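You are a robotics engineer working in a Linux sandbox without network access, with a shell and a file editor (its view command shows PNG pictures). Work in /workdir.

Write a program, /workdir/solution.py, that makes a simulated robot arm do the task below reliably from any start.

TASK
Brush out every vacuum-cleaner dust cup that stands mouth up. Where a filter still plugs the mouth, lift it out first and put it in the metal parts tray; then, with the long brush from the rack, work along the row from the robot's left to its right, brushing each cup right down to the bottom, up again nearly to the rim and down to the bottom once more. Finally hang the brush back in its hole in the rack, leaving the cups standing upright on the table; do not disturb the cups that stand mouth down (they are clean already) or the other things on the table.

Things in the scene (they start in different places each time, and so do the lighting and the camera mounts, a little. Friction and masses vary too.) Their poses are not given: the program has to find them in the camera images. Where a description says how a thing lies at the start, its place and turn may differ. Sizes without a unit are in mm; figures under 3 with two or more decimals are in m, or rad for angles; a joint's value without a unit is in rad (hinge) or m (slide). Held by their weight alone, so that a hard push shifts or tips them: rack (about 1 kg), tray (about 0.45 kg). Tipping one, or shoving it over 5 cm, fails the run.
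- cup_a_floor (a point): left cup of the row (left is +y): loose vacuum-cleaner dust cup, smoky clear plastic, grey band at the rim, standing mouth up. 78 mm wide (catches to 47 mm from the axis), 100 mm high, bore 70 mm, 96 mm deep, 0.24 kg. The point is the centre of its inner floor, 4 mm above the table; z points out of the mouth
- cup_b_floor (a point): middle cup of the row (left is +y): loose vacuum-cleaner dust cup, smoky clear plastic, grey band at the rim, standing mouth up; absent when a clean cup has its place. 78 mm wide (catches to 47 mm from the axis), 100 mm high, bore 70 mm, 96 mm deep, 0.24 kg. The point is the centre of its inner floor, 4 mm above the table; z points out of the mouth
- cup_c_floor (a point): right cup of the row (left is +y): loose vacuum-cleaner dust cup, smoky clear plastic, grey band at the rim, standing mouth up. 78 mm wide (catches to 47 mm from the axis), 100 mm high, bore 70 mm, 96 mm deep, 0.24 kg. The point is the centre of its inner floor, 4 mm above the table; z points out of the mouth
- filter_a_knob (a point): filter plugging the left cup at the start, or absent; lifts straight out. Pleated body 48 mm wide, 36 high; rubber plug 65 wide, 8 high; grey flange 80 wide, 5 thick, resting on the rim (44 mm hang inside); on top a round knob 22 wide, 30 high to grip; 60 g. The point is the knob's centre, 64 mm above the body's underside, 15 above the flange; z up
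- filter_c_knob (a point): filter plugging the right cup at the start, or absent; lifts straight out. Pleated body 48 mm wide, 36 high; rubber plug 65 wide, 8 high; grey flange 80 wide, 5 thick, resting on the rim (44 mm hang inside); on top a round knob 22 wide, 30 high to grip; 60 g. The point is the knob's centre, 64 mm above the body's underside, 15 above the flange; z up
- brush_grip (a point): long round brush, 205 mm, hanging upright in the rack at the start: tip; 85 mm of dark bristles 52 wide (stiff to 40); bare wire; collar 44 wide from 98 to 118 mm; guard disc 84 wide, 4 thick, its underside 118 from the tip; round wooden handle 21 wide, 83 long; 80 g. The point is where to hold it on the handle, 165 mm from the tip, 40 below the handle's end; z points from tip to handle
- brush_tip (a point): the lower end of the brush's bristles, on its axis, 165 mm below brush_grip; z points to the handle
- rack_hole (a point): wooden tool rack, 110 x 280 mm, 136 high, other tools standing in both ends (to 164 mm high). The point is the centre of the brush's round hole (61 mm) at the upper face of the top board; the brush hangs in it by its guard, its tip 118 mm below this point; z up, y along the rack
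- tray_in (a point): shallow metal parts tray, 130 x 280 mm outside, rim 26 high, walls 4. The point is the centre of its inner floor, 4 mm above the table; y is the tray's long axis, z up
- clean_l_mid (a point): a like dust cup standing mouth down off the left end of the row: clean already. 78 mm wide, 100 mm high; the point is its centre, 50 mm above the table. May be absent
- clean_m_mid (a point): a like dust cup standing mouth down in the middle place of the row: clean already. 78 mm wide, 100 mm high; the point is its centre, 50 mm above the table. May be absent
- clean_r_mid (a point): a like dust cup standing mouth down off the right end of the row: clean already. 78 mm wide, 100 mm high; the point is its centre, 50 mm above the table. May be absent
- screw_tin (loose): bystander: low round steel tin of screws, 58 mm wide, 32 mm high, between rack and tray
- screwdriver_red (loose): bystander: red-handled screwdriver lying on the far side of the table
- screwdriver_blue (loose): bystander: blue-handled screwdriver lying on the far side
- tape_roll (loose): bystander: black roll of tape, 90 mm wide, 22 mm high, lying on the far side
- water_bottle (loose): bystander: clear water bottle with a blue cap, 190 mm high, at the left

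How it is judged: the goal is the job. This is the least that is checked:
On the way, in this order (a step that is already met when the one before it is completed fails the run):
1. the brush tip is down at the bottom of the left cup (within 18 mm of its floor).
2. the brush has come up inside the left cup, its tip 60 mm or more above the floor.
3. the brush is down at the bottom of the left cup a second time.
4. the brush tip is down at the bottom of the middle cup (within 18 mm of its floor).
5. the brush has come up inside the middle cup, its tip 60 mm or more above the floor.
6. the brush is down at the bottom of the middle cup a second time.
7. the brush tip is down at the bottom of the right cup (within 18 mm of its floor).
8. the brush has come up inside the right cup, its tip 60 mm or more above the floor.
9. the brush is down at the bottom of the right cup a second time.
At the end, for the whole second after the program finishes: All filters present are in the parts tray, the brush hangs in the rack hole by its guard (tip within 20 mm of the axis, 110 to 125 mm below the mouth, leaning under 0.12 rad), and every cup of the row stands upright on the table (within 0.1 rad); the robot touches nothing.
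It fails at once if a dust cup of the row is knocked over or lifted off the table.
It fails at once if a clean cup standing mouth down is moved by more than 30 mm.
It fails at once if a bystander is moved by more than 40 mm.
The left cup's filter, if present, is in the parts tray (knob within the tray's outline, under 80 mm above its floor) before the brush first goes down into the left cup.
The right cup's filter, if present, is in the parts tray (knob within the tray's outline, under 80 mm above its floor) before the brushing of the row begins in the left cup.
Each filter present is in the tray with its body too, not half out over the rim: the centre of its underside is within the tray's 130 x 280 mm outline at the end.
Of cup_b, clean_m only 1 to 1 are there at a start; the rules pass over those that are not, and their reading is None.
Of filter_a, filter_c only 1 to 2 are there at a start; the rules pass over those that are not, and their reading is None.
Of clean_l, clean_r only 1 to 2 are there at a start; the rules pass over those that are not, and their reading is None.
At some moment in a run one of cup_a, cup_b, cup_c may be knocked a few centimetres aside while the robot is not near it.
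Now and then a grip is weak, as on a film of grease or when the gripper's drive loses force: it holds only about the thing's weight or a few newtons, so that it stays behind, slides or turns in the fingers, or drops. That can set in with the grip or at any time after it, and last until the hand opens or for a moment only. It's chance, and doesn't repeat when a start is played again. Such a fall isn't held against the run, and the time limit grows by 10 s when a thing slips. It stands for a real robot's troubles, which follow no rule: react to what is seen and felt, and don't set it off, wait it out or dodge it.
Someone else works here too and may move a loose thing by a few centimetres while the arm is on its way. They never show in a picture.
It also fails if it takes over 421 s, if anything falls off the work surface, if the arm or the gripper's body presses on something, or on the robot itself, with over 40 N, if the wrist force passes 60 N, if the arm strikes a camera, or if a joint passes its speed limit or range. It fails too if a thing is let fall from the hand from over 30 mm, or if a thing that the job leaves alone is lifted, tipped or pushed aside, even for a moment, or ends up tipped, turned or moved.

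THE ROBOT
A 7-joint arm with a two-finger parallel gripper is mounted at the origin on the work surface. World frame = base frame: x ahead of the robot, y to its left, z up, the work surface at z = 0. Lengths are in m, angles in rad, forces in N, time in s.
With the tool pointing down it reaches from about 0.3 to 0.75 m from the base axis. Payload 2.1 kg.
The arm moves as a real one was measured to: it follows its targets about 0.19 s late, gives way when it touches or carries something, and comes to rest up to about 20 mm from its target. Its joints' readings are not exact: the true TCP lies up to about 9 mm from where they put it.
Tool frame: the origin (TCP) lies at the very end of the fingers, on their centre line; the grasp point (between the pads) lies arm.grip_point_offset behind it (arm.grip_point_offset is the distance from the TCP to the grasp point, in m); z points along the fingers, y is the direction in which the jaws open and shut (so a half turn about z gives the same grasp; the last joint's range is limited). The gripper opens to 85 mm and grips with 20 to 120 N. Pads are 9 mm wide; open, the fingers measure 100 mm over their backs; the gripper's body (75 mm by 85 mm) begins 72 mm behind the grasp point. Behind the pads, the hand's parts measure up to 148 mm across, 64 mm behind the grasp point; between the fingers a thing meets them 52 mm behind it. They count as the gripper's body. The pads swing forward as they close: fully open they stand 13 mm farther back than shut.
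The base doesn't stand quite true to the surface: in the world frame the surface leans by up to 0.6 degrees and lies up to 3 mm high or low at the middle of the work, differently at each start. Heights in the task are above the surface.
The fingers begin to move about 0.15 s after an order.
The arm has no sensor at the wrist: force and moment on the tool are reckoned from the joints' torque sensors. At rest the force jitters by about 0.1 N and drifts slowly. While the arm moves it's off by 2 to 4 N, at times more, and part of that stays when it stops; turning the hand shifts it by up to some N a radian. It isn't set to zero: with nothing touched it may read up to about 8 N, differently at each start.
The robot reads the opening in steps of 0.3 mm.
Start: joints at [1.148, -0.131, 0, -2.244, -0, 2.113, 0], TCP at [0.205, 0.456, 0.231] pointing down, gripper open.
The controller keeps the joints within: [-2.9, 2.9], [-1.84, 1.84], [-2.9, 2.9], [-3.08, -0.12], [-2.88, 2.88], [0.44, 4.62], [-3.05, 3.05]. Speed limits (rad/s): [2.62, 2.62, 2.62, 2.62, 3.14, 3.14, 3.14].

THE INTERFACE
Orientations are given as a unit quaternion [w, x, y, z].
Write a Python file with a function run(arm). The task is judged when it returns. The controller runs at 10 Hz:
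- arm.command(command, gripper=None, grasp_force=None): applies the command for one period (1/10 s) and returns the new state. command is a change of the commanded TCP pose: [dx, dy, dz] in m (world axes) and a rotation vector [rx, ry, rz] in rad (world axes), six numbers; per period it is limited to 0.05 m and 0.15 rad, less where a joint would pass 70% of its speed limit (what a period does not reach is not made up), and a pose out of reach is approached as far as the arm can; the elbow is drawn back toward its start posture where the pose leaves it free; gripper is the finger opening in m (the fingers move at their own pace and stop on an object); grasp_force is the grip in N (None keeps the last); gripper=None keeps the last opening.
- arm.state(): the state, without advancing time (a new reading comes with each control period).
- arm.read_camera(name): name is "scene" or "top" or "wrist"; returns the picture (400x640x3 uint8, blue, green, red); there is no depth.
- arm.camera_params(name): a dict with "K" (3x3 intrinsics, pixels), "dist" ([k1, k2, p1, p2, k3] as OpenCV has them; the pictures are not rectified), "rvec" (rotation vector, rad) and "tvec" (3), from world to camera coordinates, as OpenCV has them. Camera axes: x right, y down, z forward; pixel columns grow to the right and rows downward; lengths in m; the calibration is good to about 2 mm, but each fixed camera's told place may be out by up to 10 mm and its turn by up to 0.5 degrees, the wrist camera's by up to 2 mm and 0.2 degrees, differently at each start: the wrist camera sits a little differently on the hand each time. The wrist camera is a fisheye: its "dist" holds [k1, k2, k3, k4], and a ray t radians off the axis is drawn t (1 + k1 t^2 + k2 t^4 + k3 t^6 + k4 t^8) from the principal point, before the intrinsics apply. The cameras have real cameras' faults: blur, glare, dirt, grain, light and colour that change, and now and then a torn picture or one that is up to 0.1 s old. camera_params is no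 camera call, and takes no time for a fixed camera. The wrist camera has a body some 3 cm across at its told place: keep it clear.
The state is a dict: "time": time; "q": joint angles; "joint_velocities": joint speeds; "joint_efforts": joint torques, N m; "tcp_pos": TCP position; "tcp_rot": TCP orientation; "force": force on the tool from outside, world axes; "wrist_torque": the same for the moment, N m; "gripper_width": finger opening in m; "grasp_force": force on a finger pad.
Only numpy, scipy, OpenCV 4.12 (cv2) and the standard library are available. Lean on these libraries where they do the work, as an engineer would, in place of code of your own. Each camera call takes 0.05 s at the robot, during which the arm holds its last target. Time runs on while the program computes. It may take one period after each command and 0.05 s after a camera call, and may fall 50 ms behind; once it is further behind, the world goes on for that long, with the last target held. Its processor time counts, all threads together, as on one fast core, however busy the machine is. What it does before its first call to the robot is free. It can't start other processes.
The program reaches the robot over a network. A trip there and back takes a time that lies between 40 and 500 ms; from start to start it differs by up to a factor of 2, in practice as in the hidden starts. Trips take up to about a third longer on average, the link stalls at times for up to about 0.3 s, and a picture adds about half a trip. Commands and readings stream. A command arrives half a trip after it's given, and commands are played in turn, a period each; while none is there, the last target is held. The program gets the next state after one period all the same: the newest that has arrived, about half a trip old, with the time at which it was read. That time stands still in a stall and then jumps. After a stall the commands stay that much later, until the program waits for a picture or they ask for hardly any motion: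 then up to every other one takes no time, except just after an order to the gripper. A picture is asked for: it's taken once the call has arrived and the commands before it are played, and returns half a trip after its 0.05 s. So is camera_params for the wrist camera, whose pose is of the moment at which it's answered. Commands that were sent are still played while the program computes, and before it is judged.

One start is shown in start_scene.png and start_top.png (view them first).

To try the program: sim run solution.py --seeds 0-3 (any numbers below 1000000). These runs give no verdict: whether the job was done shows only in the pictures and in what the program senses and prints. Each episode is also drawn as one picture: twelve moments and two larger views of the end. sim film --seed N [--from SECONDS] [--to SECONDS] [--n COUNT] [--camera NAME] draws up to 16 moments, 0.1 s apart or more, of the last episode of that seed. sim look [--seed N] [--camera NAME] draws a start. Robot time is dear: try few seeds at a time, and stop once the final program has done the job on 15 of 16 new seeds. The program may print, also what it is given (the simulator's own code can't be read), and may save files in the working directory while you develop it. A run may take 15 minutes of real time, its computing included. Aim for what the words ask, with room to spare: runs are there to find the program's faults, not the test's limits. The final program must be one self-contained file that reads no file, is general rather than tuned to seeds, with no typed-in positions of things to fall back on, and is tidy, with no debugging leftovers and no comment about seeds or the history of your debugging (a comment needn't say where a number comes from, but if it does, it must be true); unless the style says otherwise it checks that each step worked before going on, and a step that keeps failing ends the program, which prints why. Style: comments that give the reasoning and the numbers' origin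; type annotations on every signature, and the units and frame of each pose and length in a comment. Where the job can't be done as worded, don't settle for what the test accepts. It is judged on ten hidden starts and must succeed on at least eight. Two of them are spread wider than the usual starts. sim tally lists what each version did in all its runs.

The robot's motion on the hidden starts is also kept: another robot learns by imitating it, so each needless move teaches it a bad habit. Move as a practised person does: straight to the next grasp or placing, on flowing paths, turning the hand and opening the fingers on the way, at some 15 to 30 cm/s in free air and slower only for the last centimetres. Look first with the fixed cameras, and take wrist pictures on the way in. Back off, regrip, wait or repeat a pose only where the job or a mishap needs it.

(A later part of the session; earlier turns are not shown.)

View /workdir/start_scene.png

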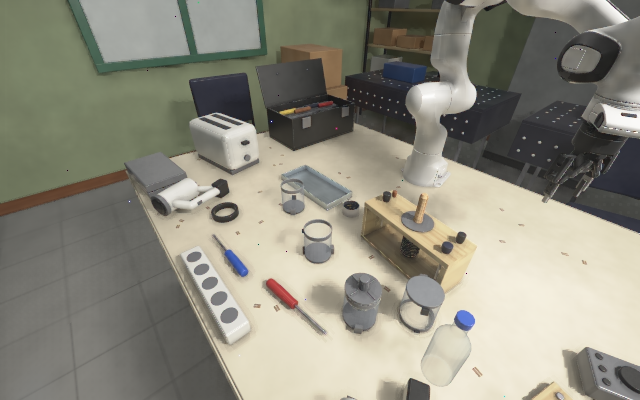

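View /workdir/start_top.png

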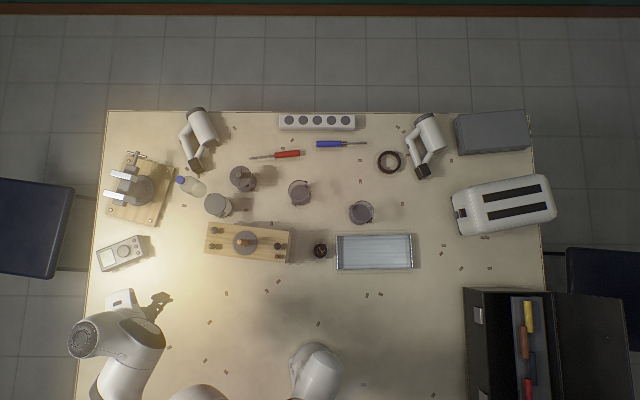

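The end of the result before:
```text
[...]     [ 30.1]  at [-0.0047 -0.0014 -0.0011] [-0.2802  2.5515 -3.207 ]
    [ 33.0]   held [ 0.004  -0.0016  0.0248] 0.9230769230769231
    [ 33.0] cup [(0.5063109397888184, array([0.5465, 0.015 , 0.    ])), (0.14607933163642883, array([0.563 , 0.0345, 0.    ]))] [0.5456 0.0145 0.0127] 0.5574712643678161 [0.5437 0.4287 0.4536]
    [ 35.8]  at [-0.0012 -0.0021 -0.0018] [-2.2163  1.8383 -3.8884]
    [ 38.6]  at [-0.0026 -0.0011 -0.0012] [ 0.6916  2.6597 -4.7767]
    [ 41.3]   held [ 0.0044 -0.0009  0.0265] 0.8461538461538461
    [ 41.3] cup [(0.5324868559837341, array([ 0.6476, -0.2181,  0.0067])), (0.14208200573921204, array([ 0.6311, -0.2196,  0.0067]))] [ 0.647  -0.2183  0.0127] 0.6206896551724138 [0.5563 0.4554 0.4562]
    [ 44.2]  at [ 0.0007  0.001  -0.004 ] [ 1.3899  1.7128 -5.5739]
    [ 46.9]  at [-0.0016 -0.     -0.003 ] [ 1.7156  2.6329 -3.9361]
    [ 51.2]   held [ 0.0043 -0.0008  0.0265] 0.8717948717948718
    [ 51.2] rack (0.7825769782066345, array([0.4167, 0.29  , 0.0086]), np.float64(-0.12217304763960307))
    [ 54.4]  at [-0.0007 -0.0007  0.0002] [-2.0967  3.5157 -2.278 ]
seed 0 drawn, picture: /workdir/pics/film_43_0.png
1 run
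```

View /workdir/pics/film_43_0.png

```bash
cd /workdir; cat > wv.py <<'E'
import pickle,numpy as np,cv2,sys
log,views=pickle.load(open(f'data/run{sys.argv[1]}.pkl','rb'))
a=int(sys.argv[2]) if len(sys.argv)>2 else 2
ims=[]
for v in views[a:a+12]:
    i=v[0].copy();cv2.putText(i,'%.1f'%v[3]['time'],(5,20),0,.7,(0,0,255),2);ims.append(i)
ims+=[0*ims[0]]*(-len(ims)%3)
cv2.imwrite('v.png',np.vstack([np.hstack(ims[j:j+3]) for j in range(0,len(ims),3)]))
E
python3 wv.py 0; cat > tr.py <<'E'
import pickle,numpy as np,sys
from scipy.spatial.transform import Rotation as R
np.set_printoptions(precision=1,suppress=True,linewidth=220,floatmode='fixed')
log,views=pickle.load(open(f'data/run{sys.argv[1]}.pkl','rb'))
for g,r,trim,s,o in log:
    if float(sys.argv[2])<=s['time']<=float(sys.argv[3]):
        print('%.2f'%s['time'],g*1e3,'e',(s['tcp_pos']-g)*1e3,(R.from_quat(s['tcp_rot'],scalar_first=True)*R.from_quat(r).inv()).as_rotvec()*1e3,'trim',trim*1e3,'F',s['force'],'w%.1f g%.0f'%(s['gripper_width']*1e3,s['grasp_force']))
E
python3 tr.py 0 4.5 9;python3 tr.py 0 24 31
```

View /workdir/v.png

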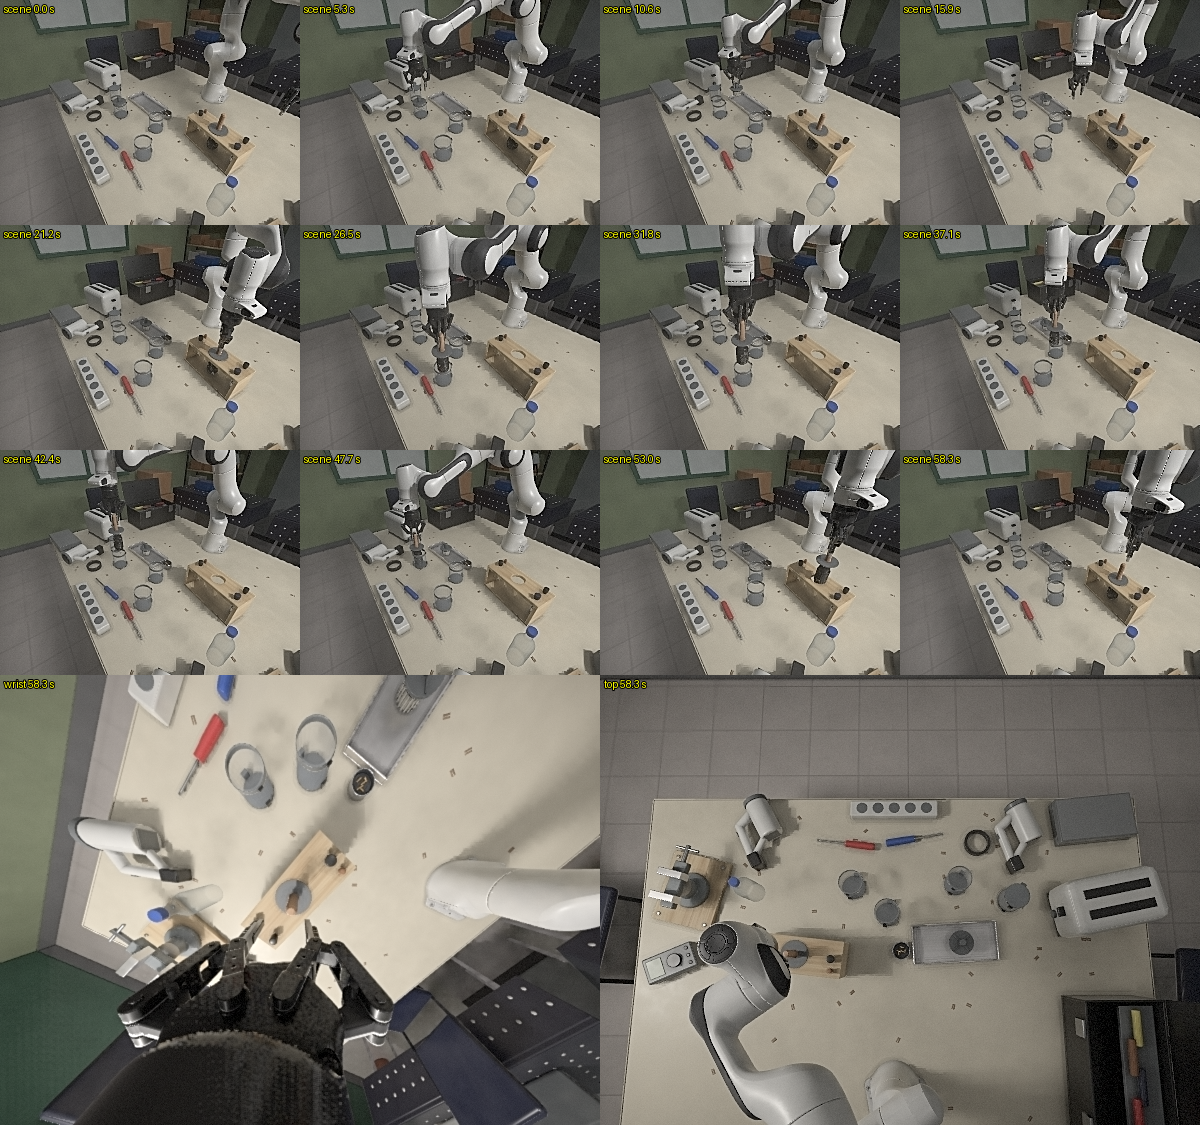

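```text
4.58 [ 644.0 -181.9  195.0] e [-46.7  56.3   6.5] [ -3.3 -33.2 -17.4] trim [ 2.8  1.9  0.0 -5.2 -2.1 17.9] F [ 0.7  2.2 -3.3] w55.1 g0
4.67 [ 644.0 -181.9  195.0] e [-33.5  37.2   5.0] [ -8.9 -29.9 -13.4] trim [ 2.8  1.9  0.0 -5.2 -2.1 17.9] F [ 0.8  4.1 -3.4] w55.1 g0
4.78 [ 644.0 -181.9  195.0] e [-20.6  19.2   2.4] [-14.9 -24.1  -9.0] trim [ 2.8  1.9  0.0 -5.2 -2.1 17.9] F [-0.2  2.0 -4.1] w55.1 g0
4.88 [ 644.0 -181.9  195.0] e [-11.7   7.9  -0.6] [-19.5 -17.6  -5.7] trim [ 2.8  1.9  0.0 -5.2 -2.1 17.9] F [ 1.2  2.6 -4.1] w55.1 g0
5.45 [ 644.0 -183.3  193.6] e [ 2.8  6.3 -3.5] [ -3.2 -14.6   1.7] trim [ 1.8  1.3  1.1 -4.2  0.3 17.3] F [ 0.4  2.0 -3.8] w55.1 g0
5.56 [ 644.1 -186.9  190.0] e [2.8 9.7 0.2] [ -2.6 -14.9   1.3] trim [ 1.0  0.5  2.2 -3.6  3.4 16.9] F [ 0.6  2.0 -4.2] w55.1 g0
5.66 [ 644.2 -192.4  184.3] e [ 2.7 15.3  5.9] [ -2.4 -14.9   1.4] trim [ 0.4 -0.2  3.1 -3.3  6.4 16.7] F [ 0.6  2.0 -4.4] w55.1 g0
5.72 [ 644.4 -198.7  175.9] e [ 2.6 21.7 14.2] [ -1.7 -14.8   1.5] trim [ 0.2 -1.1  3.7 -3.1  8.6 16.7] F [ 1.4  1.6 -4.0] w55.1 g0
5.85 [ 644.5 -204.3  165.2] e [ 2.1 26.7 24.3] [  0.8 -13.4   1.8] trim [-0.1 -1.9  4.2 -3.2 10.3 16.5] F [ 1.3  3.8 -4.6] w55.1 g0
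5.96 [ 644.6 -207.7  154.1] e [ 0.7 26.7 34.1] [  2.1 -11.1  -0.5] trim [-0.3 -2.5  4.8 -3.8 11.5 16.2] F [ 1.5  1.6 -3.4] w55.1 g0
6.05 [ 644.6 -209.1  143.5] e [-1.1 23.1 41.8] [ 3.5 -7.1 -4.1] trim [-0.2 -2.9  5.1 -4.5 12.5 16.6] F [ 0.1  4.0 -3.7] w55.1 g0
6.13 [ 644.6 -209.1  134.2] e [-3.2 17.8 46.5] [ 5.9 -1.1 -6.1] trim [ 0.2 -3.0  5.2 -5.2 12.7 17.9] F [ 0.3  1.9 -4.4] w55.1 g0
6.24 [ 644.6 -209.1  127.0] e [-6.5 11.1 44.8] [10.0 10.6 -8.0] trim [ 0.9 -3.2  5.3 -6.2 11.8 19.2] F [ 0.1  2.4 -5.0] w55.1 g0
6.32 [ 644.6 -209.1  122.4] e [-8.1  7.2 42.3] [11.6 17.1 -9.1] trim [ 2.3 -3.4  5.3 -8.0  8.7 20.5] F [ 0.3  3.6 -2.6] w55.1 g0
6.44 [ 644.6 -209.1  119.7] e [-8.3  3.3 33.0] [11.4 22.3 -9.4] trim [ 3.6 -3.8  5.3 -9.8  5.2 21.8] F [ 0.8  2.8 -3.8] w55.1 g0
6.55 [ 644.6 -209.1  118.2] e [-6.9  2.3 24.4] [ 9.8 24.1 -7.1] trim [  4.7  -4.0   5.3 -11.3   1.5  22.9] F [-0.3  2.5 -3.9] w55.1 g0
6.66 [ 644.6 -209.1  117.7] e [-5.1  2.4 15.9] [ 8.0 24.4 -2.7] trim [  5.4  -4.4   5.2 -12.3  -1.9  23.4] F [ 1.4  4.5 -3.7] w55.1 g0
6.76 [ 644.6 -209.1  117.7] e [-3.3  2.4  9.6] [ 6.1 23.0  1.5] trim [  5.6  -4.7   5.2 -12.9  -5.1  23.0] F [-1.1  3.6 -4.5] w55.1 g0
6.85 [ 644.6 -209.1  117.7] e [-1.8  2.1  5.8] [ 4.4 20.6  4.8] trim [  5.6  -5.1   5.2 -13.3  -7.9  21.8] F [ 0.3  3.6 -5.5] w55.1 g0
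6.96 [ 644.6 -209.1  117.7] e [-0.3  1.5  3.6] [ 2.7 16.8  8.2] trim [  5.5  -5.3   5.1 -13.5 -10.3  20.2] F [-0.6  2.9 -3.4] w55.1 g0
7.06 [ 644.6 -209.1  117.7] e [0.9 0.9 3.2] [ 1.8 13.1 10.7] trim [  5.3  -5.4   5.2 -13.6 -12.0  18.3] F [-0.8  3.0 -4.0] w55.1 g0
7.14 [ 644.6 -209.1  117.7] e [1.7 0.2 3.0] [ 1.1 10.0 12.2] trim [  5.0  -5.4   5.2 -13.7 -13.0  16.3] F [-0.6  4.2 -3.2] w55.1 g0
7.24 [ 644.6 -209.1  117.7] e [ 2.5 -0.6  2.8] [ 0.6  6.9 13.8] trim [  4.6  -5.2   5.1 -13.8 -13.7  14.3] F [ 1.5  4.4 -4.8] w55.1 g0
7.36 [ 644.6 -209.1  117.7] e [ 3.3 -1.4  2.6] [ 0.4  3.9 15.3] trim [  4.0  -4.9   4.9 -13.8 -14.0  12.0] F [ 0.8  2.6 -4.7] w55.1 g0
7.44 [ 644.6 -209.1  117.7] e [ 3.6 -1.9  2.4] [ 0.4  2.2 16.4] trim [  3.4  -4.5   4.0 -13.8 -14.0   9.5] F [ 1.3  1.8 -5.1] w55.1 g0
7.53 [ 644.6 -209.1  117.7] e [ 3.9 -2.3  2.2] [ 0.5  1.0 17.5] trim [  2.8  -4.2   3.6 -13.9 -14.0   6.8] F [ 2.4  2.7 -4.5] w55.1 g0
7.66 [ 644.6 -209.1  117.7] e [ 4.3 -2.6  1.9] [ 0.8 -0.3 19.4] trim [  2.2  -3.8   3.4 -14.0 -13.9   4.0] F [ 2.8  3.6 -4.8] w55.1 g0
7.74 [ 644.6 -209.1  117.7] e [ 4.4 -2.7  1.7] [ 1.1 -0.8 20.8] trim [  1.5  -3.3   3.3 -14.2 -13.7   0.8] F [ 2.7  4.1 -5.1] w55.1 g0
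7.85 [ 644.6 -209.1  117.7] e [ 4.5 -2.7  1.4] [ 1.4 -1.4 22.4] trim [  0.8  -2.9   3.2 -14.4 -13.5  -2.6] F [ 3.1  3.7 -4.5] w55.1 g0
7.95 [ 644.6 -209.1  117.7] e [ 4.4 -2.6  0.6] [ 1.5 -1.5 21.9] trim [  0.2  -2.6   3.0 -14.7 -13.2  -6.2] F [ 2.5  3.5 -4.5] w55.1 g0
8.06 [ 644.6 -209.1  117.7] e [ 4.2 -2.4 -0.3] [ 1.4 -1.3 19.7] trim [ -0.5  -2.2   3.0 -15.0 -12.9  -9.3] F [ 2.9  3.6 -3.8] w55.1 g0
8.14 [ 644.6 -209.1  117.7] e [ 4.0 -2.2 -1.0] [ 1.1 -0.9 17.5] trim [ -1.0  -1.9   3.3 -15.1 -12.8 -11.6] F [ 2.2  4.0 -3.4] w55.1 g0
8.25 [ 644.6 -209.1  117.7] e [ 3.8 -1.9 -1.9] [ 0.8 -0.4 14.2] trim [ -1.0  -1.9   3.3 -15.1 -12.8 -11.6] F [ 0.8  2.3 -2.7] w55.1 g0
8.35 [ 644.6 -209.1  117.7] e [ 3.6 -1.7 -2.5] [ 0.4 -0.0 10.8] trim [ -1.0  -1.9   3.3 -15.1 -12.8 -11.6] F [ 0.6  1.7 -2.0] w55.1 g0
8.46 [ 644.6 -209.1  117.7] e [ 3.4 -1.5 -3.2] [-0.0  0.5  7.3] trim [ -1.0  -1.9   3.3 -15.1 -12.8 -11.6] F [ 0.6  2.3 -2.4] w55.1 g0
8.56 [ 644.6 -209.1  117.7] e [ 3.2 -1.3 -3.7] [-0.3  0.9  4.7] trim [ -1.0  -1.9   3.3 -15.1 -12.8 -11.6] F [ 0.9  3.2 -2.5] w55.1 g0
8.65 [ 644.6 -209.1  117.7] e [ 3.2 -1.2 -4.0] [-0.4  1.1  3.6] trim [ -1.0  -1.9   3.3 -15.1 -12.8 -11.6] F [ 0.8  2.3 -3.1] w46.7 g0
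8.74 [ 644.6 -209.1  117.7] e [ 3.2 -1.2 -4.1] [-0.3  1.1  3.0] trim [ -1.0  -1.9   3.3 -15.1 -12.8 -11.6] F [ 0.7  2.4 -3.1] w32.7 g0
8.86 [ 644.6 -209.1  117.7] e [ 3.3 -1.3 -3.5] [-0.6 -0.2  2.7] trim [ -1.0  -1.9   3.3 -15.1 -12.8 -11.6] F [ 0.6  2.6 -3.0] w19.7 g49
8.95 [ 644.6 -209.1  117.7] e [ 3.1 -1.2 -3.4] [-0.2 -0.2  2.6] trim [ -1.0  -1.9   3.3 -15.1 -12.8 -11.6] F [ 0.1  2.1 -3.4] w19.7 g49
24.03 [696.0 172.9 283.1] e [-15.4  -2.8  -1.8] [-23.9  -5.6  45.1] trim [  0.9  -0.8   4.0 -16.4   3.4  11.8] F [ 1.3  1.9 -5.2] w19.4 g49
24.64 [696.2 171.4 283.2] e [ 0.5 -0.8 -1.3] [-26.5  -4.4  35.5] trim [  0.6  -0.3   4.0 -10.3   4.0   4.0] F [-2.5  3.3 -3.9] w19.4 g49
24.77 [696.7 167.6 283.4] e [ 0.0  3.0 -1.4] [-26.4  -4.3  40.3] trim [ 0.4  0.2  4.0 -4.4  5.0 -3.6] F [-3.2  3.6 -4.1] w19.4 g49
24.88 [697.6 161.5 283.7] e [-0.8  8.9 -1.9] [-26.5  -4.0  47.8] trim [ 0.3  0.7  4.0  0.4  5.9 -9.6] F [-3.2  3.5 -4.2] w19.4 g49
24.97 [698.8 153.1 284.2] e [-2.0 17.1 -2.4] [-26.2  -3.7  56.4] trim [  0.3   0.5   4.0   3.8   6.5 -14.4] F [-2.7  3.3 -4.3] w19.4 g49
25.07 [700.2 143.2 284.7] e [-3.2 26.0 -3.0] [-25.0  -3.2  63.7] trim [  0.3   0.1   4.0   6.6   6.9 -18.2] F [-2.4  3.2 -5.5] w19.4 g49
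25.14 [701.4 134.4 284.4] e [-4.1 33.6 -2.8] [-23.6  -2.7  69.6] trim [  0.2   0.1   4.0   9.3   7.2 -20.9] F [-1.4  3.3 -5.3] w19.4 g49
25.25 [702.4 127.8 282.5] e [-4.1 36.4 -0.9] [-20.0  -1.9  66.2] trim [  0.1   0.2   4.0  12.5   7.5 -23.7] F [-1.6  1.6 -4.6] w19.4 g49
25.37 [703.0 123.4 278.8] e [-2.9 33.0  2.7] [-16.1  -1.0  55.7] trim [ -0.2   0.2   4.0  14.8   7.7 -25.4] F [-0.3  2.2 -4.0] w19.4 g49
25.47 [703.3 121.2 273.5] e [-1.2 25.6  8.0] [-13.1  -0.4  42.7] trim [ -0.5   0.3   4.0  16.2   7.7 -25.9] F [-1.8  2.4 -4.3] w19.4 g49
25.55 [703.3 120.8 266.8] e [ 0.5 17.5 14.7] [-10.4   0.1  29.7] trim [ -1.0   0.4   4.0  17.2   7.7 -26.3] F [-1.9  1.5 -4.1] w19.4 g49
25.66 [703.3 120.8 259.5] e [ 2.5  7.4 22.0] [-6.9  0.7 14.0] trim [ -1.5   0.2   4.0  17.9   7.5 -26.9] F [-0.5  2.7 -4.0] w19.4 g49
25.73 [703.3 120.8 251.1] e [ 3.4  2.1 30.2] [-4.8  1.3  5.9] trim [ -2.0  -0.1   4.0  18.3   7.3 -27.3] F [-1.0  3.3 -2.4] w19.4 g49
25.78 [703.3 120.8 241.4] e [ 3.5 -0.6 39.4] [-3.6  2.6  2.4] trim [ -2.6   0.4   4.0  18.6   7.0 -26.8] F [-1.3  2.4 -1.9] w19.4 g49
25.97 [703.3 120.8 230.3] e [ 0.8 -4.6 43.0] [-2.0 15.4 -3.0] trim [ -3.2   1.3   4.0  18.9   6.4 -25.7] F [-0.3  0.7 -2.2] w19.4 g49
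26.06 [703.3 120.8 217.9] e [ 0.2 -4.1 48.9] [-0.7 18.3 -2.9] trim [ -2.8   2.5   4.0  19.0   2.1 -24.1] F [-0.9  2.1 -2.9] w19.4 g49
26.13 [703.3 120.8 205.3] e [-0.0 -3.3 55.4] [ 0.5 19.3 -2.6] trim [ -2.5   3.0   4.0  18.9  -1.6 -23.2] F [-0.5  1.1 -4.9] w19.4 g49
26.25 [703.3 120.8 194.1] e [-0.7 -2.5 57.7] [ 1.7 21.2 -2.3] trim [ -2.4   3.1   4.0  18.6  -4.4 -22.6] F [-1.5  1.8 -4.4] w19.4 g49
26.36 [703.3 120.8 184.7] e [-0.6 -1.7 58.4] [ 3.3 20.1 -1.9] trim [ -2.3   3.1   4.0  18.2  -6.9 -22.1] F [-1.1  1.3 -5.0] w19.4 g49
26.48 [703.3 120.8 177.2] e [-0.5 -0.6 54.1] [ 5.5 17.8 -1.4] trim [ -2.3   3.1   4.0  17.5  -8.8 -21.5] F [-1.8  1.4 -4.1] w19.4 g49
26.57 [703.3 120.8 171.9] e [-0.7  0.5 48.7] [ 7.2 15.0 -1.0] trim [ -2.3   3.1   4.0  16.6 -10.3 -21.1] F [-1.5  1.6 -4.3] w19.4 g49
26.68 [703.3 120.8 168.5] e [-1.3  1.6 38.9] [ 8.7 12.5 -0.6] trim [ -2.2   2.9   4.0  15.5 -11.7 -20.7] F [-1.7  2.4 -4.9] w19.4 g49
26.77 [703.3 120.8 166.3] e [-1.9  2.1 29.5] [ 9.7 11.1 -0.6] trim [ -1.9   2.6   4.0  14.2 -12.9 -20.4] F [-0.2  1.3 -3.4] w19.4 g49
26.88 [703.3 120.8 165.2] e [-2.5  2.3 20.6] [10.5  9.8 -0.9] trim [ -1.5   2.2   4.0  12.7 -14.1 -20.2] F [-1.7  1.4 -4.9] w19.4 g49
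26.92 [703.3 120.8 164.9] e [-2.8  2.4 17.3] [10.9  9.4 -1.0] trim [ -1.1   1.8   4.0  11.2 -15.3 -20.0] F [-1.2  2.0 -5.4] w19.4 g49
26.92 [703.3 120.8 164.9] e [-2.8  2.4 17.3] [10.9  9.4 -1.0] trim [ -0.6   1.5   4.0   9.5 -16.6 -19.7] F [-1.2  2.0 -5.4] w19.4 g49
27.18 [703.3 120.8 164.9] e [-3.8  2.8  4.3] [13.0  6.7 -1.8] trim [ -0.2   1.1   4.0   7.9 -18.0 -19.3] F [-0.0  3.4 -4.6] w19.4 g49
27.25 [703.3 120.8 164.9] e [-3.8  2.9  2.9] [13.6  5.9 -2.1] trim [  0.5   0.7   4.0   5.7 -18.6 -19.0] F [ 0.3  3.5 -5.1] w19.4 g49
27.38 [703.3 120.8 164.9] e [-3.7  3.0  1.8] [14.4  4.7 -2.4] trim [  1.1   0.2   4.0   3.4 -19.0 -18.6] F [ 0.6  2.3 -5.5] w19.4 g49
27.48 [703.3 120.8 164.9] e [-3.5  3.0  1.7] [14.9  3.8 -2.7] trim [  1.7  -0.2   4.0   1.1 -19.4 -18.3] F [ 0.0  3.0 -4.5] w19.4 g49
27.57 [703.3 120.8 166.9] e [-3.1  3.0 -0.2] [15.6  2.7 -3.1] trim [  2.1  -0.7   4.0  -1.2 -19.8 -17.8] F [-0.2  3.2 -4.1] w19.4 g49
27.68 [703.3 120.8 171.9] e [-2.8  3.0 -5.2] [16.1  1.7 -3.3] trim [  2.4  -1.1   4.0  -3.5 -20.0 -17.3] F [-0.6  3.3 -4.9] w19.4 g49
27.77 [703.3 120.8 179.9] e [ -2.6   2.8 -13.1] [15.3  1.2 -3.2] trim [  2.7  -1.5   4.0  -5.9 -20.1 -16.7] F [-1.2  2.5 -5.1] w19.4 g49
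27.88 [703.3 120.8 190.9] e [ -2.5   2.4 -24.2] [13.5  0.8 -3.0] trim [  3.1  -1.9   4.0  -8.0 -20.1 -16.2] F [-1.7  3.2 -4.6] w19.4 g49
27.98 [703.3 120.8 203.9] e [ -2.5   1.9 -37.2] [11.4  0.5 -2.6] trim [  3.4  -2.2   4.0  -9.5 -20.1 -15.9] F [-2.9  2.6 -4.5] w19.4 g49
28.07 [703.3 120.8 216.9] e [ -2.4   1.4 -50.2] [ 9.1  0.2 -2.1] trim [  3.8  -2.3   4.0 -10.6 -20.2 -15.6] F [-2.0  2.9 -4.2] w19.4 g49
28.13 [703.3 120.8 229.9] e [ -2.3   1.2 -63.1] [ 7.8 -0.1 -1.7] trim [  4.1  -2.4   4.0 -11.2 -20.2 -15.5] F [-2.2  3.4 -4.2] w19.4 g49
28.27 [703.3 120.8 241.1] e [ -0.0   1.0 -71.5] [ 5.5 -6.4 -0.5] trim [  4.4  -2.5   4.0 -11.9 -20.1 -15.4] F [-2.5  2.1 -5.1] w19.4 g49
28.34 [703.3 120.8 247.3] e [  3.0   1.4 -73.4] [  5.1 -14.4   0.2] trim [  4.1  -2.6   4.0 -12.3 -18.4 -15.5] F [ 0.9  2.3 -5.1] w19.4 g49
28.42 [703.3 120.8 247.5] e [  5.0   1.6 -67.1] [  4.5 -18.9   0.9] trim [  3.2  -2.8   4.0 -12.8 -15.5 -15.6] F [-1.4  2.6 -6.0] w19.4 g49
28.42 [703.3 120.8 241.8] e [  5.0   1.6 -61.4] [  4.5 -18.9   0.9] trim [  2.2  -3.0   4.0 -13.3 -12.3 -15.8] F [-1.4  2.6 -6.0] w19.4 g49
28.68 [703.3 120.8 230.9] e [  7.1   1.8 -15.6] [  3.1 -23.4   2.3] trim [  1.5  -3.3   4.0 -13.9  -9.8 -16.0] F [-1.2  3.9 -5.7] w19.4 g49
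28.77 [703.3 120.8 217.9] e [ 7.2  1.7 10.1] [  2.9 -24.3   2.6] trim [  0.4  -3.5   4.0 -14.1  -6.4 -16.4] F [-0.9  2.9 -3.8] w19.4 g49
28.88 [703.3 120.8 205.3] e [ 7.2  1.6 34.0] [  2.9 -25.1   2.5] trim [ -0.7  -3.8   4.0 -14.5  -2.6 -16.9] F [-2.2  2.2 -3.2] w19.4 g49
28.96 [703.3 120.8 194.1] e [ 7.2  1.5 49.5] [  2.9 -25.1   2.3] trim [ -1.8  -4.0   4.0 -14.9   1.6 -17.3] F [-1.2  1.2 -3.3] w19.4 g49
29.07 [703.3 120.8 184.7] e [ 6.6  1.1 59.3] [  2.3 -22.6   1.9] trim [ -2.9  -4.2   4.0 -15.4   5.3 -17.6] F [-0.6  1.4 -4.7] w19.4 g49
29.18 [703.3 120.8 177.2] e [ 5.6  0.7 64.3] [  1.3 -18.0   1.3] trim [ -3.6  -4.3   4.0 -15.6   7.7 -17.7] F [-1.2  1.7 -4.3] w19.4 g49
29.27 [703.3 120.8 171.9] e [ 2.3 -0.2 62.5] [-0.7 -5.3  0.4] trim [ -4.0  -4.2   4.0 -15.6   8.7 -17.7] F [ 0.0  3.7 -4.6] w19.4 g49
29.36 [703.3 120.8 168.5] e [-0.3 -0.9 56.5] [-2.5  5.1 -0.3] trim [ -3.8  -4.1   4.0 -15.1   7.3 -17.6] F [-0.7  2.1 -3.7] w19.4 g49
29.45 [703.3 120.8 166.3] e [-1.8 -1.5 46.6] [-3.8 12.4 -1.0] trim [ -3.2  -3.9   4.0 -14.5   4.8 -17.5] F [-0.6  1.7 -4.7] w19.4 g49
29.57 [703.3 120.8 165.2] e [-3.2 -1.9 32.1] [-5.2 20.0 -1.5] trim [ -2.7  -3.6   4.0 -13.8   1.8 -17.2] F [-1.5  2.9 -3.1] w19.4 g49
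29.67 [703.3 120.8 164.9] e [-4.4 -2.1 21.2] [-6.0 24.9 -1.8] trim [ -2.0  -3.2   4.0 -12.9  -2.1 -16.9] F [ 0.6  2.4 -5.8] w19.4 g49
29.73 [703.3 120.8 164.9] e [-5.0 -2.2 15.3] [-6.4 27.0 -1.9] trim [ -1.3  -2.9   4.0 -11.8  -6.5 -16.6] F [-0.5  3.9 -4.3] w19.4 g49
29.83 [703.3 120.8 164.9] e [-5.6 -2.1  9.0] [-6.5 28.6 -1.9] trim [ -0.4  -2.6   4.0 -10.8 -10.8 -16.3] F [-0.6  3.6 -4.3] w19.4 g49
29.95 [703.3 120.8 164.9] e [-5.7 -2.0  4.8] [-6.0 27.6 -1.9] trim [  0.5  -2.3   4.0  -9.9 -15.2 -16.1] F [-1.6  3.1 -3.9] w19.4 g49
30.07 [703.3 120.8 164.9] e [-5.2 -1.6  2.6] [-5.2 24.3 -1.7] trim [  1.4  -2.0   4.0  -9.1 -19.0 -15.8] F [-0.5  1.3 -3.7] w19.4 g49
30.15 [703.3 120.8 164.9] e [-4.7 -1.4  1.9] [-4.6 21.8 -1.6] trim [  2.0  -1.9   4.0  -8.6 -21.6 -15.6] F [-0.3  2.6 -3.2] w19.4 g49
30.15 [703.3 120.8 167.4] e [-4.7 -1.4 -0.6] [-4.6 21.8 -1.6] trim [  2.5  -1.7   3.4  -8.1 -24.0 -15.4] F [-0.3  2.6 -3.2] w19.4 g49
30.38 [703.3 120.8 173.5] e [-2.4 -0.6 -7.8] [-2.5 12.7 -1.0] trim [  3.1  -1.5   2.9  -7.5 -27.0 -15.1] F [ 0.7  2.8 -5.2] w19.4 g49
30.43 [703.3 120.8 183.4] e [ -1.8  -0.4 -17.8] [-2.1 10.5 -0.8] trim [  3.0  -1.6   3.0  -7.5 -27.2 -15.1] F [ 0.9  2.0 -4.4] w19.4 g49
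30.53 [703.3 120.8 196.9] e [ -0.6  -0.0 -31.6] [-1.1  5.9 -0.3] trim [  3.0  -1.6   3.1  -7.4 -27.9 -15.0] F [-0.2  1.3 -4.1] w19.4 g49
30.62 [703.3 120.8 212.9] e [  0.3   0.2 -47.8] [-0.5  2.7  0.0] trim [  2.9  -1.7   3.2  -7.4 -27.7 -14.9] F [ 0.5  2.0 -3.7] w19.4 g49
30.76 [703.3 120.8 228.9] e [  1.4   0.5 -63.8] [ 0.3 -1.3  0.5] trim [  2.7  -1.8   3.3  -7.5 -27.5 -14.9] F [-1.3  2.6 -2.8] w19.4 g49
30.88 [703.3 120.8 244.9] e [  2.1   0.7 -79.6] [ 0.8 -3.7  0.9] trim [  2.3  -1.9   3.3  -7.6 -26.6 -14.8] F [-0.7  1.9 -2.5] w19.4 g49
30.97 [703.3 120.8 260.9] e [  2.4   0.8 -94.1] [ 1.2 -5.8  1.3] trim [  2.0  -2.0   3.2  -7.8 -25.8 -14.9] F [-1.8  2.1 -5.2] w19.4 g49
```

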